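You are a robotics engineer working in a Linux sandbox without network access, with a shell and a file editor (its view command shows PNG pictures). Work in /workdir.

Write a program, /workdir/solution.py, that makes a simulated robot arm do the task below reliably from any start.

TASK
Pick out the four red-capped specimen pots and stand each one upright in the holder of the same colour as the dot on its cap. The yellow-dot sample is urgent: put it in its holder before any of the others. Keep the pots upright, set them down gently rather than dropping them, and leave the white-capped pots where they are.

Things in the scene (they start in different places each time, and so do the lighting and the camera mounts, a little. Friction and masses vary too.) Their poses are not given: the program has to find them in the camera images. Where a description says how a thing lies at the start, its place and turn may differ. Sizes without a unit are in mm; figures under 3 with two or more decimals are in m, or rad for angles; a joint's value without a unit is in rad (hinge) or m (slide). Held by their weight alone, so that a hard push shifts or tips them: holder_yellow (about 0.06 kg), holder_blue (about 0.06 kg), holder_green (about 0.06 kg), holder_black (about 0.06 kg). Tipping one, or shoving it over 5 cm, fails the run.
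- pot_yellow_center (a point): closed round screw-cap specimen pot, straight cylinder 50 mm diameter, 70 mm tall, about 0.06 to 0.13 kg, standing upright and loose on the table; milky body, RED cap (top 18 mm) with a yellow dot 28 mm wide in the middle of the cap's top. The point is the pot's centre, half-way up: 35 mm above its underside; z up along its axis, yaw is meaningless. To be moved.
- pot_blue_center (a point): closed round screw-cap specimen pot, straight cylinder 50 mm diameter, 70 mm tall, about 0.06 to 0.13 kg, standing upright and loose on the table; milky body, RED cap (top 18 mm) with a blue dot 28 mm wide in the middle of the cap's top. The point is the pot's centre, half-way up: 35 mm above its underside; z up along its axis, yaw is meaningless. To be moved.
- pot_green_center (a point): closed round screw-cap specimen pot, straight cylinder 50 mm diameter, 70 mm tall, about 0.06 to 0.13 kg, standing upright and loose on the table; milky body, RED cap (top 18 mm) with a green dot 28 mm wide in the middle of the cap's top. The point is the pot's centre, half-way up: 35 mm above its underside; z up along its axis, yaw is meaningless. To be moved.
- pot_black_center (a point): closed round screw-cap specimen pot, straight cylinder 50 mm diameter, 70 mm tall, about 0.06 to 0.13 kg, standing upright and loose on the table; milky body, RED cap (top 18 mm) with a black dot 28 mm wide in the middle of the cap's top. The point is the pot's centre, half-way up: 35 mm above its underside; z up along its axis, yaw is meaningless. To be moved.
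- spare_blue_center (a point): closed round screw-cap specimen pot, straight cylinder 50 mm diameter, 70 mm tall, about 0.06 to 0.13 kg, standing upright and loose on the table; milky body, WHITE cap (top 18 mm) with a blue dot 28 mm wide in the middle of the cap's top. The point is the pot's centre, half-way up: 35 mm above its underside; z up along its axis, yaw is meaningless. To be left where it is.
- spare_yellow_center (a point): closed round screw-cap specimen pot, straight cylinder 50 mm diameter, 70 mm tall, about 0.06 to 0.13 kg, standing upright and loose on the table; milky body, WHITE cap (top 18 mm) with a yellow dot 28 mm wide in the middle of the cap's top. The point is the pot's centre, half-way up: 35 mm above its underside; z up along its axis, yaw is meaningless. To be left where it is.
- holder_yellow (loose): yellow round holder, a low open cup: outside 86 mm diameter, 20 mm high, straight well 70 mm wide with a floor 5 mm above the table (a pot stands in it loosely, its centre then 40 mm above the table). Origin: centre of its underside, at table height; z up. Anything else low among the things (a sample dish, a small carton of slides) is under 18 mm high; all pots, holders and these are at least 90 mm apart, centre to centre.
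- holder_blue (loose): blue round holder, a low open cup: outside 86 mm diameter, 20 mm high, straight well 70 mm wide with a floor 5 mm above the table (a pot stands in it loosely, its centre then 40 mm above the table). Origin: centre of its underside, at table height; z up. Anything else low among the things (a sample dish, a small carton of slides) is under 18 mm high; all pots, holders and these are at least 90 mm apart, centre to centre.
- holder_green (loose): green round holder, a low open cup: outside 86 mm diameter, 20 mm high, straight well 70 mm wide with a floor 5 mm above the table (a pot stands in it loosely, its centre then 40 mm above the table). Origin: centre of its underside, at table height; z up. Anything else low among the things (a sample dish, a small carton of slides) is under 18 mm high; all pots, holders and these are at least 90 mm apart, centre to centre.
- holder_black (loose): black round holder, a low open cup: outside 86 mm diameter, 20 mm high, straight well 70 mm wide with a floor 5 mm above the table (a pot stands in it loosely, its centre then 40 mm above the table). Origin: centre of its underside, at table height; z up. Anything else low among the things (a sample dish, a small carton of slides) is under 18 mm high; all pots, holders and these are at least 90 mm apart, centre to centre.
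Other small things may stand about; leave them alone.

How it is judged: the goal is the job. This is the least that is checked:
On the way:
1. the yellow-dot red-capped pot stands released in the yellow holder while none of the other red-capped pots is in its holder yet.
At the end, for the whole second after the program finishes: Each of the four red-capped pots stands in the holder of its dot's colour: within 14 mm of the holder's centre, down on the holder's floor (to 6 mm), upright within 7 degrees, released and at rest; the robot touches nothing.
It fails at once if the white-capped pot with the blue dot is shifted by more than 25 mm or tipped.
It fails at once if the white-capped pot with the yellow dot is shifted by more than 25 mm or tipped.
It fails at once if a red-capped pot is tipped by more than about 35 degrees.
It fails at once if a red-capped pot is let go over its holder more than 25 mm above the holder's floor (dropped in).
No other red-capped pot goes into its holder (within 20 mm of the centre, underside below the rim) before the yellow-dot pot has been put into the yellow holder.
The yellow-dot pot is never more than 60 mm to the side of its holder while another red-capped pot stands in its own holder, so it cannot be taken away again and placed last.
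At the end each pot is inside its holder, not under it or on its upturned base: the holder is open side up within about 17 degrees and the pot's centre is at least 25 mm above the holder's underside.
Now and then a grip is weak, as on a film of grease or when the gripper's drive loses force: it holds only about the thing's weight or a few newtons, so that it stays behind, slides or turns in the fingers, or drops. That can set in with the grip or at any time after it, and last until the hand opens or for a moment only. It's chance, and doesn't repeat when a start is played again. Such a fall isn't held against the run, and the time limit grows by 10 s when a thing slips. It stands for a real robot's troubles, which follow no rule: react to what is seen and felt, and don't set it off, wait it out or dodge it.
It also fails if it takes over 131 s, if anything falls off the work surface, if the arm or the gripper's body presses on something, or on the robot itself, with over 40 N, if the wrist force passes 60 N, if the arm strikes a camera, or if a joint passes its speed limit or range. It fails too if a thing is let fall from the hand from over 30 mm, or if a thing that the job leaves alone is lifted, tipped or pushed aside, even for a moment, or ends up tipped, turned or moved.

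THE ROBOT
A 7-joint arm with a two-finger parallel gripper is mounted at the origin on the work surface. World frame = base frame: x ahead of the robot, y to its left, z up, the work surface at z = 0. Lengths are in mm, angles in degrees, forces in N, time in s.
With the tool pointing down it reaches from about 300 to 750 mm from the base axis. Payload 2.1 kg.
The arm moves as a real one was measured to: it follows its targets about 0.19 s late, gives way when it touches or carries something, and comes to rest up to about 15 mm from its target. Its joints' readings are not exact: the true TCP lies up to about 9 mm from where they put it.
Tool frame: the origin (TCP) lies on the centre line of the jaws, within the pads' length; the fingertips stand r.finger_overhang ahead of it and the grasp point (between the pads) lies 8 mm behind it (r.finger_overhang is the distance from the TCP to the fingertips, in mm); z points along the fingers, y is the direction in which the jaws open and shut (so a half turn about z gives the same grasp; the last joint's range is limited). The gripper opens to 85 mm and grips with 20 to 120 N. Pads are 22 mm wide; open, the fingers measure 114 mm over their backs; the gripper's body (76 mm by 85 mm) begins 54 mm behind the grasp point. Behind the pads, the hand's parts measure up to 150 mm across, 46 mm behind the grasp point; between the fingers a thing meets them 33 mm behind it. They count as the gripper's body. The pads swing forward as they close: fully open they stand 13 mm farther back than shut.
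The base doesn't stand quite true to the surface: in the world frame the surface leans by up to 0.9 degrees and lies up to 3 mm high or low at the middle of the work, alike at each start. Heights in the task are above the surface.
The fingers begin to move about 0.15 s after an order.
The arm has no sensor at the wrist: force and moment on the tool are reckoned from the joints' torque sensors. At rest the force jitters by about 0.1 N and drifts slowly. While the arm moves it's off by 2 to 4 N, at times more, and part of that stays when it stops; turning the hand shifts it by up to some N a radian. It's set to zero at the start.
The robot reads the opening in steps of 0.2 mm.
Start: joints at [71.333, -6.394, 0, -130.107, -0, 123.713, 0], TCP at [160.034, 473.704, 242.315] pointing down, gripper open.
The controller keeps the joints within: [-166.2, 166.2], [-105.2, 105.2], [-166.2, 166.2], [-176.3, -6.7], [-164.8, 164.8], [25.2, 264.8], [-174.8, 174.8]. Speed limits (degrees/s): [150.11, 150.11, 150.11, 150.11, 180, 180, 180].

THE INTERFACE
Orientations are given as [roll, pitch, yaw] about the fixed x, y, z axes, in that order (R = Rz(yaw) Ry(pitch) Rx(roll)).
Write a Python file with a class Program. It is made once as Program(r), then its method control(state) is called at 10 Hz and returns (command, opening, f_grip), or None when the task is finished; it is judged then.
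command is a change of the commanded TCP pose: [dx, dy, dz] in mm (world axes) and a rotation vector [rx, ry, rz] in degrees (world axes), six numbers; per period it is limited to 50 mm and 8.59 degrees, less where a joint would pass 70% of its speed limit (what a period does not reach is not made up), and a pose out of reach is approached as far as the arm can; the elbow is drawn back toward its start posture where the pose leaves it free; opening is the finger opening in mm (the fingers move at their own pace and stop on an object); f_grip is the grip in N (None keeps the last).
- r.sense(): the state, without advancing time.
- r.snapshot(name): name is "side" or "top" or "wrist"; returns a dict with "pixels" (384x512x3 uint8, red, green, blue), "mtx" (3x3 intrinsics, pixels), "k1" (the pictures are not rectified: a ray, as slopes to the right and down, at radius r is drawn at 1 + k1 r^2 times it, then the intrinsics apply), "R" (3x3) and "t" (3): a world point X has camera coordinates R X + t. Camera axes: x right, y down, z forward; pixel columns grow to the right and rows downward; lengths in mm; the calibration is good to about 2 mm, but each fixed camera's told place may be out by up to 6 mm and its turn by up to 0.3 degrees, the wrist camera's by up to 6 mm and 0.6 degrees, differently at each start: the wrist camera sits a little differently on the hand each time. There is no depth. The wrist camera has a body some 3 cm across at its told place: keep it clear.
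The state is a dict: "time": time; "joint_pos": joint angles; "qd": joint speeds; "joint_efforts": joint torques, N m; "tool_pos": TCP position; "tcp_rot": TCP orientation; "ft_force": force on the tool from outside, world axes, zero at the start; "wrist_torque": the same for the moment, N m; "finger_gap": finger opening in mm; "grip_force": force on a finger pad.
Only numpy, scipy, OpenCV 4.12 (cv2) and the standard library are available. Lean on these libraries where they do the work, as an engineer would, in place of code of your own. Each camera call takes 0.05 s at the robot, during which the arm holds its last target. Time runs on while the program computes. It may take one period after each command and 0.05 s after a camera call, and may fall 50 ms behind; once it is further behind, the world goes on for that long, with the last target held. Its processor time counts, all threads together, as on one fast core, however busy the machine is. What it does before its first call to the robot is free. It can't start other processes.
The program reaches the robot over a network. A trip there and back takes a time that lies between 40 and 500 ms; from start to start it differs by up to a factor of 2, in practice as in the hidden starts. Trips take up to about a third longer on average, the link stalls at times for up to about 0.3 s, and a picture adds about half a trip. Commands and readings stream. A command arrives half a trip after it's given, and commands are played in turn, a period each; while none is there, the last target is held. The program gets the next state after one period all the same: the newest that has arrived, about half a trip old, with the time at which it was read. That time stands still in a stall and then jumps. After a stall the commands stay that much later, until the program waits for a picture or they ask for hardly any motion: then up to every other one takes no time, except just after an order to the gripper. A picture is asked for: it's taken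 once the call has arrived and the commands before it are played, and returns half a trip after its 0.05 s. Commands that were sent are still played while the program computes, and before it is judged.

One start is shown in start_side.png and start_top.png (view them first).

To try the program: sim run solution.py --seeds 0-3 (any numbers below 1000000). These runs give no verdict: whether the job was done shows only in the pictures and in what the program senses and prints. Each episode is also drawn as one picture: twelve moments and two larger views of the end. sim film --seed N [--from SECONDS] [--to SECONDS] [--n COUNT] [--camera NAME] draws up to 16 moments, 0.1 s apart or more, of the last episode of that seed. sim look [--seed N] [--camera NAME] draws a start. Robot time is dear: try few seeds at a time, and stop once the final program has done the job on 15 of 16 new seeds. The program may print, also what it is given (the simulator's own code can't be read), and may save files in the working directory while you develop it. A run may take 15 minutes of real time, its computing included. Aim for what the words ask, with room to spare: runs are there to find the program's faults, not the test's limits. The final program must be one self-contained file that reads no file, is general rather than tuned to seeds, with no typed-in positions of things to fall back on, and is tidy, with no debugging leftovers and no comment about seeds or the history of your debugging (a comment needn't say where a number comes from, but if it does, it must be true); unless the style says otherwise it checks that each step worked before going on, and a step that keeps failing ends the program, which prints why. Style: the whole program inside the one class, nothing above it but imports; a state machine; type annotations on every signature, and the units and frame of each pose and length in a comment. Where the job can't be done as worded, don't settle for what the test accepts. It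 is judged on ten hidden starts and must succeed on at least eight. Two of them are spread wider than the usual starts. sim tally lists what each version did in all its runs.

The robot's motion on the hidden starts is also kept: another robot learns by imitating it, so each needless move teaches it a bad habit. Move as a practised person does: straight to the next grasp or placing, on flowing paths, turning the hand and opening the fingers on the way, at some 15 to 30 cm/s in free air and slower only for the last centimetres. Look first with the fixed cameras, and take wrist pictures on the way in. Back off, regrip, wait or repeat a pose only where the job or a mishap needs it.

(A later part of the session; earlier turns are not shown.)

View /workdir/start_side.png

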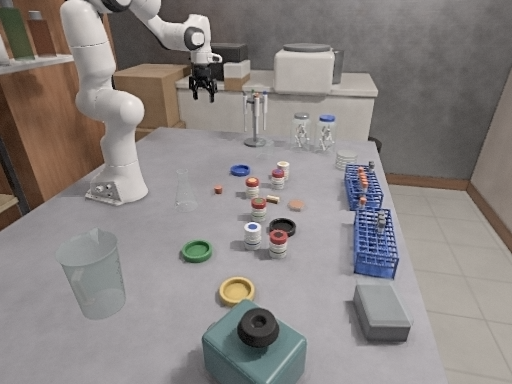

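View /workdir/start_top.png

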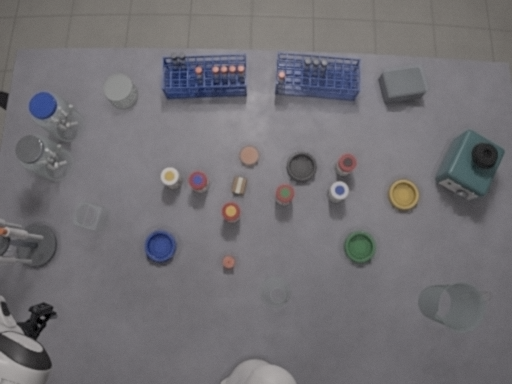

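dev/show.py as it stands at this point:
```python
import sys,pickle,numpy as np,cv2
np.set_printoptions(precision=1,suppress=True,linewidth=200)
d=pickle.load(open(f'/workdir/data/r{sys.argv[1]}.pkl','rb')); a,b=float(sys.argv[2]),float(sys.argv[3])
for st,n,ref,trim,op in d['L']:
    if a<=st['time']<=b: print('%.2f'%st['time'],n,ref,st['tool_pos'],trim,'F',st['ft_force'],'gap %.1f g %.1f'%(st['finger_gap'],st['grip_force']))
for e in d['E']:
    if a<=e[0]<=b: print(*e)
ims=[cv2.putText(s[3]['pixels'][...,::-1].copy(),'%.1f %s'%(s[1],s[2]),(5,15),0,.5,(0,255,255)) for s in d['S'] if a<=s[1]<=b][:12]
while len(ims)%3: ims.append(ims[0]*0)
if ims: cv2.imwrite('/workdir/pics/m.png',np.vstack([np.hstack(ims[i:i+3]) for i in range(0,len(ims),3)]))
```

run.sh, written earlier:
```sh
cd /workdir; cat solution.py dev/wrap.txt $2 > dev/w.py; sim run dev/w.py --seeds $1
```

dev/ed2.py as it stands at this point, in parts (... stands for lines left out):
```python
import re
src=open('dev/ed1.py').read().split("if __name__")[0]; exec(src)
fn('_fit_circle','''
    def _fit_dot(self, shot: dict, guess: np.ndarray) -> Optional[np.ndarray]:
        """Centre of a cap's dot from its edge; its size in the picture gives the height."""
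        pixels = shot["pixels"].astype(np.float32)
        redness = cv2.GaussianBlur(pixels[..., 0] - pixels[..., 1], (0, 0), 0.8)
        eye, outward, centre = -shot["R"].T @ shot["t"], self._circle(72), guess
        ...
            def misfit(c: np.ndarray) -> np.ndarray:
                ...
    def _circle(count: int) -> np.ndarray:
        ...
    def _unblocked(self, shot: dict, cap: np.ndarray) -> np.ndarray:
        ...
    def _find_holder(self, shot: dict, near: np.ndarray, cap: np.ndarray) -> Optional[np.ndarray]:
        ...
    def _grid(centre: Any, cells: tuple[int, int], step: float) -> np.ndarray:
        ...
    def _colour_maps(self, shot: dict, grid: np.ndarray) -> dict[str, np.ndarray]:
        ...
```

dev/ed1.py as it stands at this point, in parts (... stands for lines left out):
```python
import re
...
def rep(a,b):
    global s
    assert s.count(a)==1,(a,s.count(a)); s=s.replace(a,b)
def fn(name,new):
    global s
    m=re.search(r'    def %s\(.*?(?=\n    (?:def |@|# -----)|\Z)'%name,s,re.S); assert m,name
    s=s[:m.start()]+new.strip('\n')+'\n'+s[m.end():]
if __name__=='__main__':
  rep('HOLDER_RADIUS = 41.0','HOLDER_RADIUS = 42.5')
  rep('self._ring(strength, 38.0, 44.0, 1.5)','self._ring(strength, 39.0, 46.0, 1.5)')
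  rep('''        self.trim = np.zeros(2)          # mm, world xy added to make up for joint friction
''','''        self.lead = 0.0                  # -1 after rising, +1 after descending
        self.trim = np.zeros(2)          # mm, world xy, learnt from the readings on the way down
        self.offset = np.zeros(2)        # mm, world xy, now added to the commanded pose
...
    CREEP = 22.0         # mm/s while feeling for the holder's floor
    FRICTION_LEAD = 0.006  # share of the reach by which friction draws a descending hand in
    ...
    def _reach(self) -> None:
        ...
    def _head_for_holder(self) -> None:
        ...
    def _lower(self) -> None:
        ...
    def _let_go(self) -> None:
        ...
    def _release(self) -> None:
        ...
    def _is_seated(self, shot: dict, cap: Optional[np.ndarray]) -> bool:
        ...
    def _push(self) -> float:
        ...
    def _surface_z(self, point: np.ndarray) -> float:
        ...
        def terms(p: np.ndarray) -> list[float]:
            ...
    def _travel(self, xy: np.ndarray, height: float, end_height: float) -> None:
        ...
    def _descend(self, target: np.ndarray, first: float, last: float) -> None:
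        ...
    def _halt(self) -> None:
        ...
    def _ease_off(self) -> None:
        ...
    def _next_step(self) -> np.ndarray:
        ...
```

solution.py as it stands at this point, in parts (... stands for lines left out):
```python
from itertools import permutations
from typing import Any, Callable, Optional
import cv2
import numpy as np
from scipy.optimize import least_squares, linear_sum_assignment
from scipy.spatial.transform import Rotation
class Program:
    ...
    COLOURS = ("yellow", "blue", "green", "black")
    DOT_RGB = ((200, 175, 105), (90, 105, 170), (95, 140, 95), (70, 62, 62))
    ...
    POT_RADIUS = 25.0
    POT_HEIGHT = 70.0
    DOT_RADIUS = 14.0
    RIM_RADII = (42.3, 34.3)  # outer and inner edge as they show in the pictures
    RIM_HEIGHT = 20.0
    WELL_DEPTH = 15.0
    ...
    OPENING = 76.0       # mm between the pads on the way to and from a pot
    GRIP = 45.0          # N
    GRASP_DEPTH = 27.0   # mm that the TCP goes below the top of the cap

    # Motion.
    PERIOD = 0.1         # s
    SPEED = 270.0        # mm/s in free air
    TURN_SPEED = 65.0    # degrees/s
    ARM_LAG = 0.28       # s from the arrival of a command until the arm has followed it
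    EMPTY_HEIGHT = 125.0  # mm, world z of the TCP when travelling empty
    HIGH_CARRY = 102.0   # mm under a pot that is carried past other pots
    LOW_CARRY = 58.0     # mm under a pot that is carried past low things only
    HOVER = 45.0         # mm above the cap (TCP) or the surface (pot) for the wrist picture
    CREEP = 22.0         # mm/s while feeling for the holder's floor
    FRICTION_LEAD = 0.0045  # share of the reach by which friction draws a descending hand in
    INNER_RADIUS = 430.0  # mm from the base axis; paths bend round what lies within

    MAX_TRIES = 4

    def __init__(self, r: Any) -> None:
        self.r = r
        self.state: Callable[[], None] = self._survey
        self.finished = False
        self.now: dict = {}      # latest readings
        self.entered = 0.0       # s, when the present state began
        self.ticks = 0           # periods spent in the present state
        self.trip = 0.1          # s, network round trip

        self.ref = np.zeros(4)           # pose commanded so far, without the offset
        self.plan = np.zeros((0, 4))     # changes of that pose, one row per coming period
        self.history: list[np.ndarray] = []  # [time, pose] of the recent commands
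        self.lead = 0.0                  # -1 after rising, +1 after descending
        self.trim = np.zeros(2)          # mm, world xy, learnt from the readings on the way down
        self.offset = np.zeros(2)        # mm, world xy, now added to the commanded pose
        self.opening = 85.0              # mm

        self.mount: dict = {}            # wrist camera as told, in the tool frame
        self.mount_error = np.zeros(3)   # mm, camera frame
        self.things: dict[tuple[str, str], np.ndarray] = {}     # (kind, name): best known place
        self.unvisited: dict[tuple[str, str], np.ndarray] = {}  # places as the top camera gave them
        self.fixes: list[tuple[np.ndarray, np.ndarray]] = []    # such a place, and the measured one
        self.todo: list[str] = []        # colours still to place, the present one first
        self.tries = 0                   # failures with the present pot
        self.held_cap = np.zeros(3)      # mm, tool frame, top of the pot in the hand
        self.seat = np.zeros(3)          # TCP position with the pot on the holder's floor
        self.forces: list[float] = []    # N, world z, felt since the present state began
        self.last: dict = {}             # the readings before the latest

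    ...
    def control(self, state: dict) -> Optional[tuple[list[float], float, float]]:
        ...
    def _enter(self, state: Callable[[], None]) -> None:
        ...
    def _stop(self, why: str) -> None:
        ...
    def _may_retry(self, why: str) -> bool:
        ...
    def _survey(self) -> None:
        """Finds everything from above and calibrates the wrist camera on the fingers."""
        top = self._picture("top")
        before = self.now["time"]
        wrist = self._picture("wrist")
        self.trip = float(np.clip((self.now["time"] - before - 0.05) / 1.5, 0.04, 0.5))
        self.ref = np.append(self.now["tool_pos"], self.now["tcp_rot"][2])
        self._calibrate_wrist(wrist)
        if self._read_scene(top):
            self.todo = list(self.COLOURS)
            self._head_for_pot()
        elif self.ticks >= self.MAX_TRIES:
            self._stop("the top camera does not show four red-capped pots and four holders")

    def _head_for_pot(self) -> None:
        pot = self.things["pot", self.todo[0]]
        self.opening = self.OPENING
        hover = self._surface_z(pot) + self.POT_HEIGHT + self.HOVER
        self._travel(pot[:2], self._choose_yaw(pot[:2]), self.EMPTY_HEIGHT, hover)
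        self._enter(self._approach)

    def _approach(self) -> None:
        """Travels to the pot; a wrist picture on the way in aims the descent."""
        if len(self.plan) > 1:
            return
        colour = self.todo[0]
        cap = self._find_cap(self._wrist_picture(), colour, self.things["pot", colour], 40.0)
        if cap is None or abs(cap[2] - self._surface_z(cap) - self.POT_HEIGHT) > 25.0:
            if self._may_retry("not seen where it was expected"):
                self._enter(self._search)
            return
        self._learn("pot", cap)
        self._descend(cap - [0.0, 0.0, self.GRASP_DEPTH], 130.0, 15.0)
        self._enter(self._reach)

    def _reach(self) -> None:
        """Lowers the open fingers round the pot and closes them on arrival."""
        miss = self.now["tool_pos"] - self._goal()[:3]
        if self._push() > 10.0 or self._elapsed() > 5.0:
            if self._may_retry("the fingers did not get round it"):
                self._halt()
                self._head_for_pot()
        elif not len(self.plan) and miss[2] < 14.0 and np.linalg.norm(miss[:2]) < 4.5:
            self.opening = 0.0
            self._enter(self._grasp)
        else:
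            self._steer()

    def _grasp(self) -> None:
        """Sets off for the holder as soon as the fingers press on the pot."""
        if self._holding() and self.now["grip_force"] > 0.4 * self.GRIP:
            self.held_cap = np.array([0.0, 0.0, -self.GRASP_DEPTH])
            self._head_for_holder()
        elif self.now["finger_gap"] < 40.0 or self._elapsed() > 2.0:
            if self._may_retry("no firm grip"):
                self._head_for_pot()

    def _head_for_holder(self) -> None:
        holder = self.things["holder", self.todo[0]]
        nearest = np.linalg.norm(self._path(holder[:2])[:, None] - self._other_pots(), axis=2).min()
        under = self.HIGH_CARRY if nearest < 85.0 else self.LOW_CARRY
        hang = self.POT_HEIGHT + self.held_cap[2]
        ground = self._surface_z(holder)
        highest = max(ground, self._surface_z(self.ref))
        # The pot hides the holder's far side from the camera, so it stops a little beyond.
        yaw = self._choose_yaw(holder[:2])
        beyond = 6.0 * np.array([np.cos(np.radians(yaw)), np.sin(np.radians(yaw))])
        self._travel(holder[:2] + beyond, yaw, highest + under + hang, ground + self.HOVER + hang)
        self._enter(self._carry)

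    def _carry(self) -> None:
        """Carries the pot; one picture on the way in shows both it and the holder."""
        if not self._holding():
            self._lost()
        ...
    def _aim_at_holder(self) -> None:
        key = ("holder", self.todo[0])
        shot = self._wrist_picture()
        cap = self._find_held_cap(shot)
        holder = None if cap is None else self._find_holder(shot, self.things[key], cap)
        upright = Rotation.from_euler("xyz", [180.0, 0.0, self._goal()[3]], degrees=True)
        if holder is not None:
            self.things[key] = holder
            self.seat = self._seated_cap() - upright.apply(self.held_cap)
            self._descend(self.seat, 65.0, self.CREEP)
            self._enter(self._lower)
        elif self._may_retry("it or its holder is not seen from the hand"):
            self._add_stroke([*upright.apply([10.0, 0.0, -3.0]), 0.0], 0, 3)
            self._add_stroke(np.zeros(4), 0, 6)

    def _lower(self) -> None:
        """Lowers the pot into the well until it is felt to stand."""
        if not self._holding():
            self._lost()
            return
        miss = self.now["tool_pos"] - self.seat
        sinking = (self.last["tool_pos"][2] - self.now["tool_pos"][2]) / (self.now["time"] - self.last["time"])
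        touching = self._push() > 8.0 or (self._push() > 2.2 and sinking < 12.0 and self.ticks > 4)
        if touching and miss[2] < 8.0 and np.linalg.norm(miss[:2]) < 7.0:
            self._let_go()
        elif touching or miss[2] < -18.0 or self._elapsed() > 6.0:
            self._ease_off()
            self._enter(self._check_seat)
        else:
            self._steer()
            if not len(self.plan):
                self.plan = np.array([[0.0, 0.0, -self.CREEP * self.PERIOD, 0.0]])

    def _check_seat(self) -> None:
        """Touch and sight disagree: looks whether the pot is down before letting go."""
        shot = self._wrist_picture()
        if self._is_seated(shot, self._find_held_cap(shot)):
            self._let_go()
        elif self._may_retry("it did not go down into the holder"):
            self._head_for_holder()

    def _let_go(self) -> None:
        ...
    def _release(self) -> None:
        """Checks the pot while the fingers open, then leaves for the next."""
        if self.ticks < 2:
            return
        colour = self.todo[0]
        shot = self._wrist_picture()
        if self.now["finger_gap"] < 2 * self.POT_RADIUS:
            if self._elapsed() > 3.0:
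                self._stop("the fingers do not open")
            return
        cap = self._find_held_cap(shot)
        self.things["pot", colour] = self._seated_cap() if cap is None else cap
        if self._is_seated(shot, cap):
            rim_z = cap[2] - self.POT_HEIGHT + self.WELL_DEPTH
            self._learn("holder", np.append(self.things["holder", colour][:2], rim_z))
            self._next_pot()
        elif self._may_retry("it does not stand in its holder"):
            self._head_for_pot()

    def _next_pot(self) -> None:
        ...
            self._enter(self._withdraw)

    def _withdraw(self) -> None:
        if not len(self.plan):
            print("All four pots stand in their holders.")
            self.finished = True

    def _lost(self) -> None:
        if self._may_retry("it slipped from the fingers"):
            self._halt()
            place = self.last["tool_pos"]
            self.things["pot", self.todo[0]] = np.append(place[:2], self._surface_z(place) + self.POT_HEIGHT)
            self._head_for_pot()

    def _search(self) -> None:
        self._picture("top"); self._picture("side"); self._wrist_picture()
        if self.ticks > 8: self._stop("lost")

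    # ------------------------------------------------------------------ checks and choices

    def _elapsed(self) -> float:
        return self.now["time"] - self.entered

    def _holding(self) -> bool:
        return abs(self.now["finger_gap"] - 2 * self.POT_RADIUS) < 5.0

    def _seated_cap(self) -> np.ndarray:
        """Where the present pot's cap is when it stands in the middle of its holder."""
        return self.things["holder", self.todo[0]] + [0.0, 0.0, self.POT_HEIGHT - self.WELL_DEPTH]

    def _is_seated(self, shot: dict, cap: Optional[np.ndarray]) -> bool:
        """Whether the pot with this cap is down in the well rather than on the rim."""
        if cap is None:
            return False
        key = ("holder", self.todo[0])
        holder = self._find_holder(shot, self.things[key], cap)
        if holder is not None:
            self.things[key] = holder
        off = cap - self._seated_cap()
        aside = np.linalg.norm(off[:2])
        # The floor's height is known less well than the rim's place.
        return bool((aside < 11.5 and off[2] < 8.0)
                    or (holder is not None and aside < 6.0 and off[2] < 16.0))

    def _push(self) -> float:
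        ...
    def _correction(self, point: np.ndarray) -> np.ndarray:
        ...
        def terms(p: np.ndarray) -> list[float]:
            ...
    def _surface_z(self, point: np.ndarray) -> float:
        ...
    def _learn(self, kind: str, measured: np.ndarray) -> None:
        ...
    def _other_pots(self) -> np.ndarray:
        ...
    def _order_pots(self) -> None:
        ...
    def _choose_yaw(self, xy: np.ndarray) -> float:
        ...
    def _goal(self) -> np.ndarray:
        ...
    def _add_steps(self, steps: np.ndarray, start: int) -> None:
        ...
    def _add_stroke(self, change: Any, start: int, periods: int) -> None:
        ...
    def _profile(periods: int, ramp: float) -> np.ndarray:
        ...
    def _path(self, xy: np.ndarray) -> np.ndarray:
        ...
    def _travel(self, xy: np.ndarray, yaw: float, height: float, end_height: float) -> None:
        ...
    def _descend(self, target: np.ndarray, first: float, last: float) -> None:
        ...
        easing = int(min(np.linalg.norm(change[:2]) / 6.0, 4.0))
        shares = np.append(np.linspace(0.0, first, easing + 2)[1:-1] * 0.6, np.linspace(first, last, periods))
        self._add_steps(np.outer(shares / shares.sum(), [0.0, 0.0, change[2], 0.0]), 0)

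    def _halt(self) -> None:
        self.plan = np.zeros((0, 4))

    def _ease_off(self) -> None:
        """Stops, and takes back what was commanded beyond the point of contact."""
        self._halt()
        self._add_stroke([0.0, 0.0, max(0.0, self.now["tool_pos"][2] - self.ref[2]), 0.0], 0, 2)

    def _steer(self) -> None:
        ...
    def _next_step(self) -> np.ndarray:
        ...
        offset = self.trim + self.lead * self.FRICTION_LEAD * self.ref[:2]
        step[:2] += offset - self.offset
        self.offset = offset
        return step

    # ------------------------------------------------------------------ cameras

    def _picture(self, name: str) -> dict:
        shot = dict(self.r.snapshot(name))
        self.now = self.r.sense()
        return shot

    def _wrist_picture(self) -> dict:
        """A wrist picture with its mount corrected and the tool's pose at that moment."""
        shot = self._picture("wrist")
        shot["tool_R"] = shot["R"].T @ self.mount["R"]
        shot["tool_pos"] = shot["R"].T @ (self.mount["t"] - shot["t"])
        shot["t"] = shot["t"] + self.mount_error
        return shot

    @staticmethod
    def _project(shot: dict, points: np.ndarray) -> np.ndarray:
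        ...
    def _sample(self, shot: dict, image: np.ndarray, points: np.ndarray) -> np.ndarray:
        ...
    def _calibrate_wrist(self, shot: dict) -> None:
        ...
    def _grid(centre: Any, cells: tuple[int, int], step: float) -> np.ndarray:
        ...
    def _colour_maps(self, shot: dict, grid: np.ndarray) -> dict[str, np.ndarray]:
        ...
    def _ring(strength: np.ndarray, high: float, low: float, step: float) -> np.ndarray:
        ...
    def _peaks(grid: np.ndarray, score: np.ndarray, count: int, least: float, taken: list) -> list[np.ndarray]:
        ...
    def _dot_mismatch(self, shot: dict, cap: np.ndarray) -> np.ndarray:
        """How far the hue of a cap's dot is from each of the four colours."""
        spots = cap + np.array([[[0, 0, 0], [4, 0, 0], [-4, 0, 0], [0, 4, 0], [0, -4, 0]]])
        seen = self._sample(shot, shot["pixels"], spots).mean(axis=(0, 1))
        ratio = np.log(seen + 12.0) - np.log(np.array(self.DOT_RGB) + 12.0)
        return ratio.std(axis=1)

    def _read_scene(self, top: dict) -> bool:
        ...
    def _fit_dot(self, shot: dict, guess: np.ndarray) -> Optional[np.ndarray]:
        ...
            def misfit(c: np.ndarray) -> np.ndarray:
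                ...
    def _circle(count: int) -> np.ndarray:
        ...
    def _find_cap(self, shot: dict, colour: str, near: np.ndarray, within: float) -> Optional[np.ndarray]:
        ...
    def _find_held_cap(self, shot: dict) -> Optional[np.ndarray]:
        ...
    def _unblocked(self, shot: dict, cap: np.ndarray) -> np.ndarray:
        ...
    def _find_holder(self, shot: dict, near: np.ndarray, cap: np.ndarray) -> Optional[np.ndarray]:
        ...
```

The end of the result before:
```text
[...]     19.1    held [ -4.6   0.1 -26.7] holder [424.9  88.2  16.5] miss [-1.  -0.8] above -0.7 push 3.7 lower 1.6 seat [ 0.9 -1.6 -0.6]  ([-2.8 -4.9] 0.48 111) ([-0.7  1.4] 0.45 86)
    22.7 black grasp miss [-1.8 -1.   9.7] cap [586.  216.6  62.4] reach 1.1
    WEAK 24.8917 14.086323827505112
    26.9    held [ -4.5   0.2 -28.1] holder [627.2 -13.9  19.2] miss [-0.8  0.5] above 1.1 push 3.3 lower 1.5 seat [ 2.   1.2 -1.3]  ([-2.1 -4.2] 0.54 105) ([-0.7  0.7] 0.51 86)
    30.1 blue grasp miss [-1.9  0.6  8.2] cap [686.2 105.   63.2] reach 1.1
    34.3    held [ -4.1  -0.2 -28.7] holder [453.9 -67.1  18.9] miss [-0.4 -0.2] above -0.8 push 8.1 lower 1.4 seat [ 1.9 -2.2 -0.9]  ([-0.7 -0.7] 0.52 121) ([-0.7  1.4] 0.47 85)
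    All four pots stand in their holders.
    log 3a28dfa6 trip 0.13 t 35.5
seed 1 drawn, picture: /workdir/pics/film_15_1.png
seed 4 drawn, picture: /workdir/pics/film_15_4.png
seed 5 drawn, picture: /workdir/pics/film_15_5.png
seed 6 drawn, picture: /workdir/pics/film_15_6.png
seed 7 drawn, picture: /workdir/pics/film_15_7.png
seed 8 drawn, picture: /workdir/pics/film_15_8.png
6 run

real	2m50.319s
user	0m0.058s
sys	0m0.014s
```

```bash
cd /workdir; python3 dev/show.py 37b58974 34.5 36.9 | cut -c1-150;  echo; python3 dev/show.py 31a82d8a 19.9 24.4 | awk 'NR<12||NR%3==0'; echo; python3 dev/show.py 3a28dfa6 24.5 27.3| awk 'NR<12||NR%3==0'; python3 dev/show.py 6205e937 26 33 | grep -E "cap|holder"
```

View /workdir/pics/m.png

```text
34.60 _carry [725.  -65.1  91.3 -42.7] [670.2 -63.  146.6] [ 3.3 -0.2] F [-4.2  2.1 -0.8] gap 49.1 g 46.8
34.70 _lower [720.3 -63.8  87.3 -42.7] [690.9 -63.8 142.5] [ 3.3 -0.2] F [-4.2  1.8  0. ] gap 49.1 g 46.8
35.01 _lower [717.3 -62.9  81.2 -42.7] [716.7 -65.5  90.7] [ 4.3 -0.2] F [-5.1  1.5 -1.9] gap 48.9 g 49.5
35.12 _lower [716.5 -62.7  75.6 -42.7] [717.9 -66.   80.1] [ 5.  -0.1] F [-4.   3.6 -1.1] gap 48.9 g 49.6
35.21 _lower [716.5 -62.7  70.4 -42.7] [718.  -66.   78.9] [5.6 0. ] F [-4.5  3.   0.1] gap 48.9 g 49.6
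35.33 _lower [716.5 -62.7  65.6 -42.7] [718.4 -65.3  78.9] [5.6 0.2] F [-4.5  2.3  0.1] gap 48.9 g 49.6
35.42 _lower [716.5 -62.7  61.3 -42.7] [718.4 -64.6  77.9] [5.5 0.3] F [-4.9  1.5  0.3] gap 48.9 g 49.6
35.52 _lower [716.5 -62.7  57.5 -42.7] [718.1 -64.   74.9] [5.4 0.4] F [-4.7  2.2  0.2] gap 48.9 g 49.6
35.62 _lower [716.5 -62.7  54.1 -42.7] [717.9 -63.7  70. ] [5.3 0.4] F [-4.1  2.1 -0.3] gap 48.9 g 49.6
35.73 _lower [716.5 -62.7  51.1 -42.7] [717.7 -63.6  64.5] [5.2 0.4] F [-4.8  2.4  0.4] gap 48.9 g 49.6
35.80 _lower [716.5 -62.7  48.6 -42.7] [717.5 -63.5  60.5] [5.2 0.4] F [-4.8  2.5  0.3] gap 48.9 g 49.6
35.92 _lower [716.5 -62.7  46.5 -42.7] [717.5 -63.4  55.2] [5.2 0.4] F [-4.3  1.5  0.2] gap 48.9 g 49.6
36.02 _lower [716.5 -62.7  44.3 -42.7] [717.4 -63.4  51.6] [5.2 0.4] F [-4.3  2.1  0.5] gap 48.9 g 49.6
36.12 _lower [716.5 -62.7  42.1 -42.7] [717.8 -63.4  50.8] [5.1 0.4] F [-5.1  2.2  1.3] gap 48.9 g 50.1
36.22 _release [716.5 -62.7  46.4 -42.7] [717.8 -63.4  50.8] [5.1 0.4] F [-5.4  2.3  2.4] gap 48.9 g 50.1
36.32 _release [716.5 -62.7  50.8 -42.7] [717.8 -63.4  50.7] [5.1 0.4] F [-5.7  2.3  3.6] gap 48.9 g 50.1
36.42 _withdraw [716.5 -62.7  51.7 -42.7] [717.8 -63.4  50.7] [5.  0.4] F [-5.9  2.3  4.7] gap 48.9 g 50.2
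36.73 _withdraw [716.5 -62.7  58.8 -42.7] [718.1 -63.2  49.8] [4.1 0.5] F [-4.4  1.9  0.5] gap 76.0 g 0.0
36.82 _withdraw [716.5 -62.7  73.7 -42.7] [718.1 -63.2  49.8] [2.2 0.7] F [-4.2  1.9  0.3] gap 76.0 g 0.0
34.925 cap black [709.4 -64.4 153.9] [706.5 -62.1 156. ] 0.010297113000000024
34.925 holder (0.49, np.float32(107.0)) [720.6 -61.1  20.7] [713.6 -60.4  20.7] 0.02000045100000003
36.6333 cap black [715.5 -60.8  79.6] [716.1 -61.4  74.4] 0.013954983999999948
36.6333 holder (0.47, np.float32(89.0)) [713.6 -60.4  20.7] [713.6 -58.3  20.7] 0.01769835399999997

19.98 _grasp [683.4 156.7  35.3  -6.7] [683.6 157.9  35.8] [8.6 3.4] F [ 2.6 -1.8  0.4] gap 74.5 g 0.0
20.08 _grasp [683.4 156.7  35.3  -6.7] [684.1 157.9  35.4] [8.6 3.4] F [ 2.4 -1.7  0.4] gap 60.9 g 0.0
20.19 _carry [683.4 156.7  38.4  -6.7] [685.2 158.1  36.4] [7.4 2.9] F [ 2.7 -1.6  1.1] gap 49.1 g 46.7
20.29 _carry [683.4 156.7  56.6  -6.7] [685.8 158.1  36.8] [4.5 2.1] F [ 2.1 -1.7 -0.4] gap 49.1 g 46.7
20.39 _carry [683.4 156.7  78.   -6.7] [685.6 158.1  36.1] [1.9 1.3] F [ 1.9 -1.6  1.6] gap 49.1 g 47.0
20.46 _carry [683.4 156.7  99.4  -6.7] [685.6 158.1  36.1] [1.4 1.1] F [ 2.2 -1.9 -0.8] gap 49.7 g 14.9
20.59 _carry [683.1 156.2 120.8  -6.7] [686.4 158.1  37.2] [0.9 0.9] F [ 2.9 -1.9 -1.4] gap 49.7 g 11.0
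20.69 _carry [680.1 151.7 139.1  -6.7] [689.2 158.7  44.2] [0.6 0.7] F [ 2.2 -1.8 -2.6] gap 49.7 g 10.9
20.78 _carry [672.8 140.8 142.2  -6.7] [691.9 159.2  58.3] [0.3 0.6] F [ 2.6 -1.  -3. ] gap 49.7 g 10.9
20.88 _carry [661.3 123.5 142.2  -6.7] [692.9 159.2  78.2] [0.  0.5] F [ 2.4 -2.5 -1.8] gap 49.7 g 10.9
20.99 _carry [647.1 102.2 142.2  -6.7] [692.7 158.2 107.2] [-0.2  0.4] F [ 2.6 -1.9 -1.1] gap 49.7 g 10.9
21.09 _carry [632.6  80.4 142.2  -6.7] [691.5 154.7 128.8] [-0.3  0.4] F [ 3.  -0.8  0.4] gap 49.7 g 10.9
21.37 _carry [589.1  14.9 142.2  -6.7] [665.4 112.7 138.4] [-0.7  0.3] F [ 3.7  0.1 -0.1] gap 49.7 g 10.9
21.69 _carry [556.1 -34.6 125.1  -6.7] [619.6  36.6 132.6] [0.9 0.2] F [ 3.8 -0.4 -1. ] gap 49.7 g 10.9
21.96 _lower [552.3 -37.7  79.   -6.7] [579.2 -19.5 133.8] [ 2.8 -0. ] F [ 3.6 -1.7  0.6] gap 49.7 g 10.9
22.52 _lower [552.  -36.1  63.1  -6.7] [551.5 -42.4  80.6] [3. 1.] F [ 2.  -1.7  0. ] gap 49.7 g 10.9
22.82 _lower [552.  -36.1  51.4  -6.7] [552.1 -38.4  69.6] [3.  1.8] F [ 2.7 -1.2 -0.4] gap 49.7 g 10.9
23.12 _lower [552.  -36.1  43.7  -6.7] [551.8 -36.7  55.8] [3. 2.] F [ 2.2 -1.4 -0.3] gap 49.7 g 10.9
23.43 _lower [552.  -36.1  37.1  -6.7] [551.6 -35.7  46.3] [3. 2.] F [ 2.5 -1.3  0.2] gap 49.7 g 10.9
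23.70 _lower [552.  -36.1  30.5  -6.7] [552.1 -35.7  42.2] [3. 2.] F [ 1.9 -2.   1.6] gap 49.7 g 10.9
24.02 _release [552.  -36.1  40.1  -6.7] [552.9 -35.6  40.1] [3. 2.] F [ 1.1 -1.9  5.8] gap 49.1 g 46.6
22.2083 holder (0.46, np.float32(116.0)) [546.8 -39.   17.2] [548.9 -35.5  17.2] 0.01590821099999995

24.50 _carry [621.6  53.1 144.4  -0.7] [604.2 171.5 143.3] [-0.7  0.1] F [-0.7  6.2 -1.1] gap 49.1 g 46.6
24.57 _carry [626.9  28.6 144.4  -0.7] [607.2 150.4 141. ] [-0.8  0.2] F [-1.1  5.7 -1.7] gap 49.1 g 46.6
24.71 _carry [631.3   8.6 142.2  -0.7] [613.4 111.4 139. ] [-0.7  0.2] F [-0.4  5.2 -2. ] gap 49.1 g 46.6
24.81 _carry [634.   -4.  127.3  -0.7] [617.7  83.9 139.1] [0.9 0.2] F [-0.9  5.5 -1. ] gap 49.1 g 49.0
24.89 _carry [635.1  -9.1 104.5  -0.7] [620.3  62.3 139.2] [3.2 0.1] F [-0.6  5.4 -1.5] gap 49.7 g 14.1
25.01 _carry [635.3  -9.8  89.6  -0.7] [623.   33.8 139.7] [3.2 0.1] F [-0.5  4.4 -1.4] gap 49.7 g 11.1
25.11 _lower [633.3 -11.9  81.2  -0.7] [625.2  12.5 139.4] [3.1 0.1] F [-1.1  4.   0. ] gap 49.7 g 11.0
25.48 _lower [632.  -13.3  75.5  -0.7] [627.7 -14.5  89.5] [4.1 0.7] F [-1.3  5.5 -2.9] gap 49.1 g 52.6
25.58 _lower [631.7 -13.7  70.3  -0.7] [628.3 -13.7  81.7] [5.1 1.1] F [-1.3  3.5 -1.8] gap 49.1 g 49.3
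25.65 _lower [631.7 -13.7  65.5  -0.7] [629.1 -13.5  80.3] [5.9 1.4] F [-0.5  3.6 -0.8] gap 49.1 g 49.3
25.77 _lower [631.7 -13.7  61.1  -0.7] [629.9 -13.5  79.4] [6.4 1.5] F [-1.6  4.7 -0.8] gap 49.1 g 49.3
25.88 _lower [631.7 -13.7  57.2  -0.7] [630.5 -13.8  76.8] [6.6 1.5] F [-0.7  4.4 -0.8] gap 49.1 g 49.3
26.06 _lower [631.7 -13.7  48.3  -0.7] [630.6 -14.1  67.8] [6.6 1.5] F [-1.7  3.9  0.1] gap 49.1 g 49.3
26.48 _lower [631.7 -13.7  41.8  -0.7] [630.1 -13.6  51.2] [6.9 1.5] F [ 0.1  4.7 -0.2] gap 49.1 g 49.3
26.75 _lower [631.7 -13.7  35.2  -0.7] [630.7 -13.2  47.3] [7.1 1.5] F [-1.6  5.   0.7] gap 49.1 g 49.7
27.07 _approach [631.7 -13.7  50.1  -0.7] [631.  -13.3  47.2] [6.1 1.3] F [-3.4  4.7  5.3] gap 49.1 g 50.0
26.6333 cap blue [ 632.3 -348.2   73.1] [ 624.2 -345.8   73. ] 0.01151318899999998
30.025 cap blue [ 497.7 -203.2  119.3] None 0.001139276000000189
30.6917 cap blue [ 491.  -195.6  113.3] None 0.002918749999999859
31.425 cap blue [ 500.8 -193.2  119.5] None 0.0032596229999999338
32.125 cap blue [ 511.1 -191.4  122.5] None 0.0023681820000001075
32.8333 cap blue [ 520.5 -189.4  125.5] None 0.004733156999999988
```

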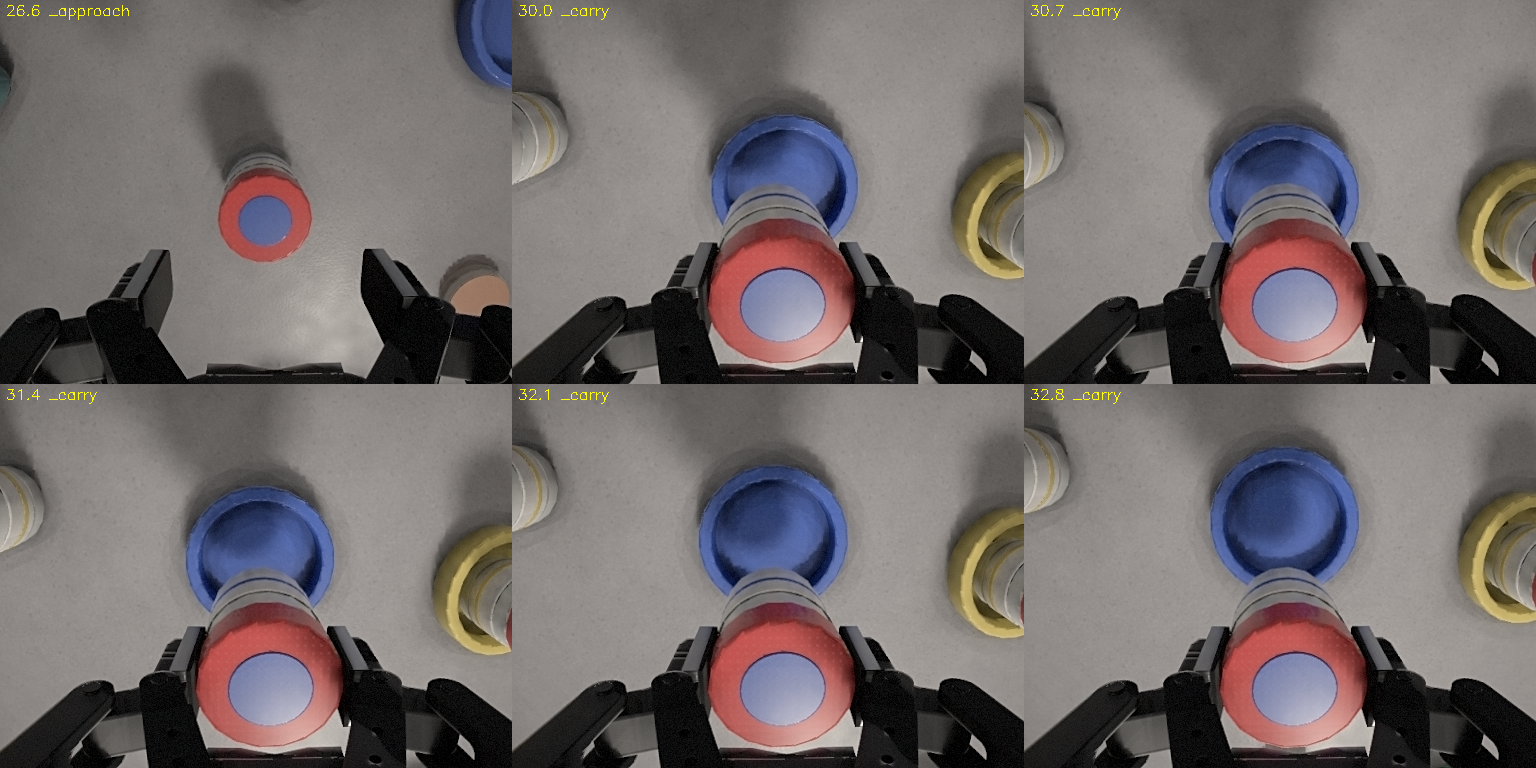

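```bash
cd /workdir; cat > dev/ed4.py <<'E'
import re
src=open('dev/ed1.py').read().split("if __name__")[0]; exec(src)
rep('''        ratio = np.log(seen + 12.0) - np.log(np.array(self.DOT_RGB) + 12.0)
        return ratio.std(axis=1)
''','''        return (seen - np.array(self.DOT_RGB)).var(axis=1)
''')
rep('"""How far the hue of a cap\'s dot is from each of the four colours."""','"""How far a cap\'s dot is from each of the four colours, white glare aside."""')
fn('_find_cap','''
    def _find_cap(self, shot: dict, near: np.ndarray, within: float,
                  taken: list) -> Optional[np.ndarray]:
        """An upright red cap at most `within` mm to the side of `near`, away from `taken`."""
        step = max(1.5, within / 80.0)
        cells = int((within + 22.0) / step)
        grid = self._grid(near, (cells, cells), step)
        red = self._colour_maps(shot, grid)["red"]
        score = self._ring(red, 18.0, 8.0, step) + 0.3 * self._ring(red, 16.5, 11.5, step)
        score *= np.linalg.norm(grid - near, axis=2) < within
        for guess in self._peaks(grid, score, 2, 0.5, taken):
            cap = self._fit_dot(shot, guess)
            if cap is not None and abs(cap[2] - near[2]) < 35.0:
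                return cap
        return None
''')
fn('_find_held_cap','''
    def _find_held_cap(self, shot: dict) -> np.ndarray:
        """The cap between the fingers; if glare hides it, it is taken not to have moved."""
        expected = shot["tool_pos"] + shot["tool_R"] @ self.held_cap
        cap = self._find_cap(shot, expected, 28.0, [])
        if cap is None:
            return expected
        self.held_cap = shot["tool_R"].T @ (cap - shot["tool_pos"])
        return cap

    def _find_standing_pot(self, shot: dict, within: float) -> Optional[np.ndarray]:
        """The present pot's cap, if it stands within so many mm of its last known place."""
        near = self.things["pot", self.todo[0]]
        near = np.append(near[:2], self._surface_z(near) + self.POT_HEIGHT)
        cap = self._find_cap(shot, near, within, list(self._other_pots()))
        return cap if cap is not None and abs(cap[2] - near[2]) < 22.0 else None
''')
fn('_approach','''
    def _approach(self) -> None:
        """Travels to the pot; a wrist picture on the way in aims the descent."""
        if len(self.plan) > 1:
            return
        shot = self._wrist_picture()
        cap = self._find_standing_pot(shot, 45.0)
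        if cap is None:
            if self._may_retry("not seen where it was expected"):
                self._head_for_lookout()
            return
        self._learn("pot", cap)
        if self.tries and self._is_seated(shot, cap):
            self._next_pot()
        else:
            self._descend(cap - [0.0, 0.0, self.GRASP_DEPTH], 130.0, 15.0)
            self._enter(self._reach)
''')
fn('_grasp','''
    def _grasp(self) -> None:
        """Sets off for the holder as soon as the fingers press on the pot."""
        if self._holding() and self.now["grip_force"] > 0.4 * self.GRIP:
            self.held_cap = np.array([0.0, 0.0, -self.GRASP_DEPTH])
            self._head_for_holder()
        elif self._holding() and self._elapsed() > 1.0 + self.trip:
            if self._may_retry("the grip is weak"):
                self.opening = self.OPENING
                self._enter(self._regrip)
        elif self.now["finger_gap"] < 40.0 or self._elapsed() > 2.5:
            if self._may_retry("the fingers did not close on it"):
                self._head_for_pot()

    def _regrip(self) -> None:
        if self.now["finger_gap"] > 2 * self.POT_RADIUS + 6.0:
            self.opening = 0.0
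            self._enter(self._grasp)
        elif self._elapsed() > 3.0:
            self._stop("the fingers do not open")
''')
rep("holder = None if cap is None else self._find_holder(","holder = self._find_holder(")
rep("it or its holder is not seen from the hand","its holder is not seen from the hand")
rep("self._descend(self.seat, 65.0, self.CREEP)","self._descend(self.seat, 110.0, self.CREEP)")
rep("ground + self.HOVER + hang","ground + self.LOW_CARRY + hang")
rep("LOW_CARRY = 58.0","LOW_CARRY = 62.0")
rep("mm above the cap (TCP) or the surface (pot) for the wrist picture","mm from the cap up to the TCP for the wrist picture")
rep("(self._push() > 2.2 and sinking < 12.0 and self.ticks > 4)","(self._push() > 2.2 and sinking < 12.0 and miss[2] < 26.0)")
rep('''    def _is_seated(self, shot: dict, cap: Optional[np.ndarray]) -> bool:''','''    def _is_seated(self, shot: dict, cap: np.ndarray) -> bool:''')
rep('''        if cap is None:
            return False
        key = ("holder", self.todo[0])
''','''        key = ("holder", self.todo[0])
        if np.linalg.norm((cap - self.things[key])[:2]) > 30.0:
            return False
''')
rep('''        self.things["pot", colour] = self._seated_cap() if cap is None else cap
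''','''        self.things["pot", colour] = cap
''')
fn('_lost','''
    def _lost(self) -> None:
        """The pot has slipped out: goes back to where it was last felt."""
        if self._may_retry("it slipped from the fingers"):
            self._brake()
            self.things["pot", self.todo[0]] = self.last["tool_pos"]
            self._head_for_pot()

    def _head_for_lookout(self) -> None:
        """Rises, and turns so that the camera sees the place from another side."""
        xy = self.things["pot", self.todo[0]][:2]
        yaw = np.degrees(np.arctan2(xy[1], xy[0])) + (45.0 if self.tries % 2 else -45.0)
        self._travel(xy, yaw, self.LOOKOUT_HEIGHT, self.LOOKOUT_HEIGHT)
        self._enter(self._search)
''')
fn('_search','''
    def _search(self) -> None:
        """Looks for the pot from high up."""
        if len(self.plan):
            return
        cap = self._find_standing_pot(self._wrist_picture(), 200.0)
        if cap is not None:
            self.things["pot", self.todo[0]] = cap
            self._head_for_pot()
        elif self._may_retry("not found standing anywhere near"):
            self._head_for_lookout()
''')
rep('''    def _ease_off(''','''    def _brake(self) -> None:
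        """Brings the planned motion smoothly to an early end."""
        self.plan = self.plan[:2] * np.array([[0.6], [0.25]])[:len(self.plan)]

    def _ease_off(''')
rep("    HIGH_CARRY =","    LOOKOUT_HEIGHT = 230.0  # mm, world z of the TCP when searching for a lost pot\n    HIGH_CARRY =")
rep('''        before = self.now["time"]
        wrist = self._picture("wrist")
        self.trip = float(np.clip((self.now["time"] - before - 0.05) / 1.5, 0.04, 0.5))
''','''        wrist = self._picture("wrist")
''')
fn('_picture','''
    def _picture(self, name: str) -> dict:
        """Takes a picture; the time this takes also measures the network's round trip."""
        before = self.now["time"]
        shot = dict(self.r.snapshot(name))
        self.now = self.r.sense()
        self.trips.append((self.now["time"] - before - 0.05) / 1.5)
        self.trip = float(np.clip(np.percentile(self.trips, 35), 0.04, 0.5))
        return shot
''')
rep('''        self.trip = 0.1          # s, network round trip
''','''        self.trip = 0.1          # s, network round trip
        self.trips: list[float] = []  # s, its measurements
''')
rep("MAX_TRIES = 4","MAX_TRIES = 6")
open('solution.py','w').write(s)
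w=open('dev/wrap.txt').read()
w=w.replace("def _find_cap(s,shot,colour,near,within)","def _find_cap(s,shot,near,within,taken)").replace("_find_cap(shot,colour,near,within);","_find_cap(shot,near,within,taken); c is None and print('NOCAP',s.now['time']);").replace("'cap',colour,","'cap',")
open('dev/wrap.txt','w').write(w)
E
python3 dev/ed4.py; python3 - <<'E'
import sys; sys.path.insert(0,'/workdir')
from solution import *
import pickle,glob
np.set_printoptions(precision=0,suppress=True,linewidth=200)
D=pickle.load(open(sorted(glob.glob('/workdir/data/g*.pkl'))[0],'rb'))
for i in range(1,13):
    s=dict(D['top'],pixels=cv2.imread(f'/workdir/data/looks/look_{i}.png')[...,::-1].copy()); p=Program(None); p._read_scene(s)
    print([ (lambda m:(int(m[k]),int(np.delete(m,k).min())))(p._dot_mismatch(s,p.things['pot',c])) for k,c in enumerate(p.COLOURS)])
E
bash dev/run.sh 7,9-15 2>&1 | cut -c1-230 | grep -v "grasp miss"
```

```text
[(10, 1218), (45, 986), (20, 358), (4, 608)]
[(13, 1334), (138, 682), (1, 544), (14, 654)]
[(6, 1422), (30, 1066), (12, 428), (7, 624)]
[(3, 1316), (25, 1082), (2, 473), (13, 658)]
[(42, 971), (92, 792), (54, 257), (5, 608)]
[(20, 1107), (12, 1338), (10, 420), (17, 692)]
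[(17, 1171), (150, 642), (3, 465), (4, 600)]
[(26, 1616), (53, 929), (4, 637), (10, 623)]
[(18, 1220), (184, 562), (41, 285), (6, 623)]
[(32, 1144), (35, 1859), (3, 553), (17, 667)]
[(8, 1286), (30, 1020), (0, 513), (2, 589)]
[(38, 988), (187, 564), (32, 312), (4, 615)]
seed 7: ran (33.04 s, 0.06 s of it while the program computed)
  peaks (forces smoothed over 0.04 s; joint_speed as a share of its limit): {'wrist_N': 7.66, 'joint_speed': 0.39}
  printed:
    8.4    held [ -2.3  -0.1 -25. ] holder [478.8 -38.2  18.6] miss [-1.5 -1.2] above 0.2 push 2.8 lower 1.2 seat [ 1.1 -3.   0.2]  ([4.2 0. ] 0.55 119) ([-2.1  0.7] 0.44 83)
    16.0    held [ -4.6  -0.  -28.7] holder [537.7 421.8  10.3] miss [ 1.4 -0.7] above 0.5 push 4.1 lower 1.4 seat [ 4.8 -0.7 -0.3]  ([7.7 8.4] 0.40 64) ([-2.8  0. ] 0.49 90)
    23.1    held [ -1.1   0.2 -28.1] holder [703.4 -15.2  18.2] miss [-0.1  0.9] above 0.1 push 14.3 lower 1.2 seat [ 3.7  3.4 -1.2]  ([7.  1.4] 0.38 70) ([0. 0.] 0.44 84)
    30.5    held [ -2.5  -0.1 -26.8] holder [ 483.5 -198.3   20.2] miss [-1.6  1.2] above 0.8 push 4.1 lower 1.2 seat [-0.6  0.   0.9]  ([3.5 0.7] 0.51 116) ([-0.7  0.7] 0.47 83)
    All four pots stand in their holders.
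    log 2ee4e42f trip 0.11 t 31.6
seed 9: ran (35.52 s)
  peaks (forces smoothed over 0.04 s; joint_speed as a share of its limit): {'wrist_N': 9.3, 'joint_speed': 0.29}
  printed:
    9.6    held [  2.3  -0.3 -23.5] holder [ 431.5 -334.8   18.4] miss [-0.7  0.4] above 4.4 push 12.2 lower 1.3 seat [-2.9 -2.8  5.1]  ([-9.8  0. ] 0.52 122) ([1.4 2.1] 0.46 74)
    17.2    held [ -2.9  -0.4 -28.3] holder [ 550.2 -328.8   20.4] miss [ 0.7 -0.8] above 1.4 push 5.5 lower 1.3 seat [ 2.6 -2.1  0.6]  ([-0.7 -8.4] 0.39 95) ([0.  0.7] 0.41 86)
    25.4    held [  1.3  -0.4 -27.8] holder [530.3 275.4  14.9] miss [ 0.6 -0.9] above -2.2 push 3.4 lower 1.4 seat [ 2.4 -1.1 -3. ]  ([-1.4  5.6] 0.46 107) ([-0.7  0. ] 0.41 76)
    32.9    held [  0.8  -0.1 -27.9] holder [397.9 222.   12.9] miss [-2.1 -1.6] above 0.7 push 3.7 lower 1.4 seat [-1.  -1.2  0.4]  ([-2.1  4.2] 0.38 114) ([0.  0.7] 0.35 74)
    All four pots stand in their holders.
    log 036d09d8 trip 0.13 t 34.1
seed 10: ran (33.6 s, 0.05 s of it while the program computed)
  peaks (forces smoothed over 0.04 s; joint_speed as a share of its limit): {'wrist_N': 7.93, 'joint_speed': 0.35}
  printed:
    WEAK 7.6833 23.95122617483139
    10.3    held [  0.3  -0.2 -22.9] holder [608.6 145.7  23.4] miss [-1.2 -0.1] above -7.6 push 2.8 lower 1.7 seat [-2.3 -0.9 -7.1]  ([2.8 4.9] 0.51 108) ([-1.4  2.1] 0.45 60)
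    17.3    held [ -3.1  -0.2 -28.5] holder [477.4 268.7  13. ] miss [-1.3 -0.6] above -0.0 push 2.9 lower 1.3 seat [ 0.3  0.9 -0.2]  ([ 5.6 -2.1] 0.50 121) ([-2.1  0. ] 0.44 84)
    24.3    held [ -0.3  -0.4 -28.3] holder [ 557.9 -128.6   20.2] miss [1.4 1. ] above -0.2 push 3.6 lower 1.4 seat [ 3.8  1.4 -1.6]  ([ 1.4 -2.1] 0.43 98) ([-0.7  0.7] 0.45 82)
    31.1    held [  0.2  -0.6 -28.2] holder [ 384.7 -190.2   18. ] miss [-2.2  1.7] above 1.6 push 4.6 lower 1.3 seat [-0.9  1.2  1.3]  ([-4.2  0. ] 0.49 122) ([0.  0.7] 0.46 77)
    All four pots stand in their holders.
    log 31e8cde9 trip 0.09 t 32.2
seed 11: ran (32.28 s, 0.06 s of it while the program computed)
  peaks (forces smoothed over 0.04 s; joint_speed as a share of its limit): {'wrist_N': 14.21, 'joint_speed': 0.36}
  printed:
    7.7    held [ -0.1  -0.2 -19.5] holder [374.8 301.   19. ] miss [-1.1 -1.4] above -5.9 push 3.8 lower 1.4 seat [ 0.2 -2.  -5.6]  ([1.4 7.7] 0.51 110) ([-0.7  0.7] 0.38 64)
    seat [-2.1 -3.7 11.8]  ([ -9.8 -10.5] 0.50 133) ([2.1 2.8] 0.50 86)
    16.4    held [ -4.5  -0.4 -31.3] holder [ 396.3 -209.3    8.2] miss [-0.3 -1. ] above 11.6 push -13.6 lower 0.4 seat [-2.9 -5.  12. ]  ([0.  0.7] 0.50 80)
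    23.1    held [ -2.1  -0.2 -28.8] holder [ 649.9 -255.8   18.3] miss [ 0.1 -0.1] above 4.0 push 8.5 lower 1.1 seat [10.1  3.4  2.6]  ([ 4.9 -0.7] 0.44 100) ([-7.7 -3.5] 0.48 100)
    29.8    held [  0.9  -0.1 -28.9] holder [548.6  55.9  16.9] miss [-1.8  0.1] above 1.3 push 2.7 lower 1.3 seat [-1.5 -0.9  1.1]  ([-1.4 -2.1] 0.50 111) ([-0.7  0.7] 0.46 77)
    All four pots stand in their holders.
    log 21b0dd7e trip 0.08 t 30.9
seed 12: ran (36.82 s, 0.07 s of it while the program computed)
  peaks (forces smoothed over 0.04 s; joint_speed as a share of its limit): {'wrist_N': 8.66, 'joint_speed': 0.39}
  printed:
    11.6    held [ -1.9  -0.2 -25. ] holder [676.3 229.9  22.7] miss [ 1.1 -1.1] above -6.3 push 10.7 lower 1.5 seat [ 1.9 -1.3 -6.7]  ([11.9 -8.4] 0.52 75) ([-0.7  0. ] 0.48 83)
    18.1    held [ -2.   -0.  -30.3] holder [607.1 131.9  16.2] miss [0.8 0.5] above 0.5 push 6.2 lower 1.3 seat [ 2.8  0.4 -0.7]  ([ 0.7 -0.7] 0.41 100) ([0.  0.7] 0.47 82)
    WEAK 23.2333 22.708786725997925
    26.5    held [  0.    0.  -29.5] holder [ 554.8 -110.8   20.6] miss [ 0.5 -1.2] above 0.1 push 2.8 lower 1.5 seat [ 1.7 -1.6 -1.2]  ([ 0.  -8.4] 0.44 103) ([-0.7  2.1] 0.43 79)
    34.3    held [ -0.7  -0.1 -28.7] holder [712.6 -15.9  19.1] miss [ 0.  -1.2] above 0.5 push 2.3 lower 1.3 seat [ 1.9 -2.4 -1.1]  ([-0.7 -3.5] 0.49 102) ([-0.7  2.1] 0.44 81)
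    All four pots stand in their holders.
    log 0c81521d trip 0.10 t 35.4
seed 13: ran (38.12 s, 0.05 s of it while the program computed)
  peaks (forces smoothed over 0.04 s; joint_speed as a share of its limit): {'wrist_N': 9.8, 'joint_speed': 0.32}
  printed:
    10.4    held [ -0.4   0.2 -26. ] holder [673.  119.7  22.5] miss [ 0.3 -1.3] above -4.2 push 4.0 lower 1.6 seat [ 0.4 -0.9 -5.2]  ([ 4.2 -1.4] 0.47 100) ([0. 0.] 0.48 77)
    19.8    held [ -0.3   0.2 -29. ] holder [443.7 348.2  17.3] miss [ 1.3 -0.2] above -5.1 push 4.0 lower 1.7 seat [ 3.4 -0.5 -5.5]  ([-1.4  9.1] 0.44 106) ([-0.7  0.7] 0.43 80)
    28.0    held [ -2.9   0.2 -27.7] holder [683.2 -68.5  18.8] miss [-0.7  2.2] above 0.6 push 3.1 lower 1.3 seat [ 0.8  3.1 -0.8]  ([0.  1.4] 0.38 106) ([0.  0.7] 0.44 83)
    WEAK 31.925 18.24999511241913
    35.5    held [  0.7   0.3 -28.7] holder [391.5 218.   14. ] miss [-1.4 -1.2] above -0.8 push 2.8 lower 1.4 seat [-0.4 -0.3 -0.2]  ([-0.7  0. ] 0.41 120) ([-1.4  0.7] 0.44 76)
    All four pots stand in their holders.
    log 6762925f trip 0.12 t 36.6
seed 14: ran (32.61 s, 0.06 s of it while the program computed)
  peaks (forces smoothed over 0.04 s; joint_speed as a share of its limit): {'wrist_N': 7.69, 'joint_speed': 0.32}
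  printed:
    7.5    held [ -2.2  -0.1 -24.6] holder [569.3  46.7  15.8] miss [1.3 1.2] above 2.8 push 4.2 lower 1.4 seat [4.  2.4 1.7]  ([  7.7 -13.3] 0.52 99) ([-1.4  0.7] 0.51 90)
    14.1    held [ -1.4  -0.6 -27.5] holder [ 436.8 -106.5   16.7] miss [-3.4 -2.1] above 1.1 push 19.3 lower 1.2 seat [-0.3 -3.6  1.4]  ([ 0.  -3.5] 0.41 124) ([-1.4  1.4] 0.38 70)
    21.9    held [  0.1  -0.4 -28.4] holder [578.3 190.8  15.4] miss [-0.8 -0.4] above -1.8 push 2.3 lower 1.3 seat [ 1.9 -0.6 -2.2]  ([ 4.2 -2.8] 0.35 95) ([-2.1  0.7] 0.39 79)
    WEAK 25.3833 23.11447262763977
    29.9    held [ -3.7  -0.3 -28.5] holder [ 667.8 -207.4   17.3] miss [2.7 3. ] above 4.2 push 3.5 lower 1.4 seat [5.8 1.1 2.8]  ([ 2.1 -5.6] 0.38 103) ([0.  2.8] 0.42 92)
    All four pots stand in their holders.
    log 333c752c trip 0.10 t 31.2
seed 15: ran (36.01 s, 0.06 s of it while the program computed)
  peaks (forces smoothed over 0.04 s; joint_speed as a share of its limit): {'wrist_N': 7.56, 'joint_speed': 0.24}
  printed:
    WEAK 6.5667 17.622030079364777
    8.4    held [ -0.4  -0.1 -19.8] holder [471.1 297.5  23.3] miss [3.4 1. ] above -9.7 push 3.1 lower 1.8 seat [  3.2   3.5 -10. ]  ([7.  3.5] 0.47 93) ([ 0.  -1.4] 0.46 83)
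    17.1    held [ -4.1  -0.6 -28. ] holder [671.2 -50.8  18.3] miss [-0.2  0.2] above -0.7 push 2.9 lower 1.3 seat [ 1.3 -0.5 -1. ]  ([ 2.1 -4.9] 0.41 114) ([-1.4  0.7] 0.41 86)
    24.9    held [ -3.9  -0.4 -29.7] holder [554.   12.8  18. ] miss [-1.4 -1.8] above -1.6 push 2.9 lower 1.7 seat [ 1.6 -1.1 -2. ]  ([ 1.4 -1.4] 0.41 113) ([-1.4  0. ] 0.45 84)
    33.4    held [ -3.6  -0.3 -30.7] holder [632.3 100.5  17.1] miss [ 1.5 -1.5] above -0.5 push 3.4 lower 1.4 seat [ 2.5 -1.1 -1.6]  ([2.8 0.7] 0.31 100) ([0. 0.] 0.40 84)
    All four pots stand in their holders.
    log 35e7a02d trip 0.09 t 34.5
seed 7 drawn, picture: /workdir/pics/film_23_7.png
seed 9 drawn, picture: /workdir/pics/film_23_9.png
seed 10 drawn, picture: /workdir/pics/film_23_10.png
seed 11 drawn, picture: /workdir/pics/film_23_11.png
seed 12 drawn, picture: /workdir/pics/film_23_12.png
seed 13 drawn, picture: /workdir/pics/film_23_13.png
seed 14 drawn, picture: /workdir/pics/film_23_14.png
seed 15 drawn, picture: /workdir/pics/film_23_15.png
8 run
```

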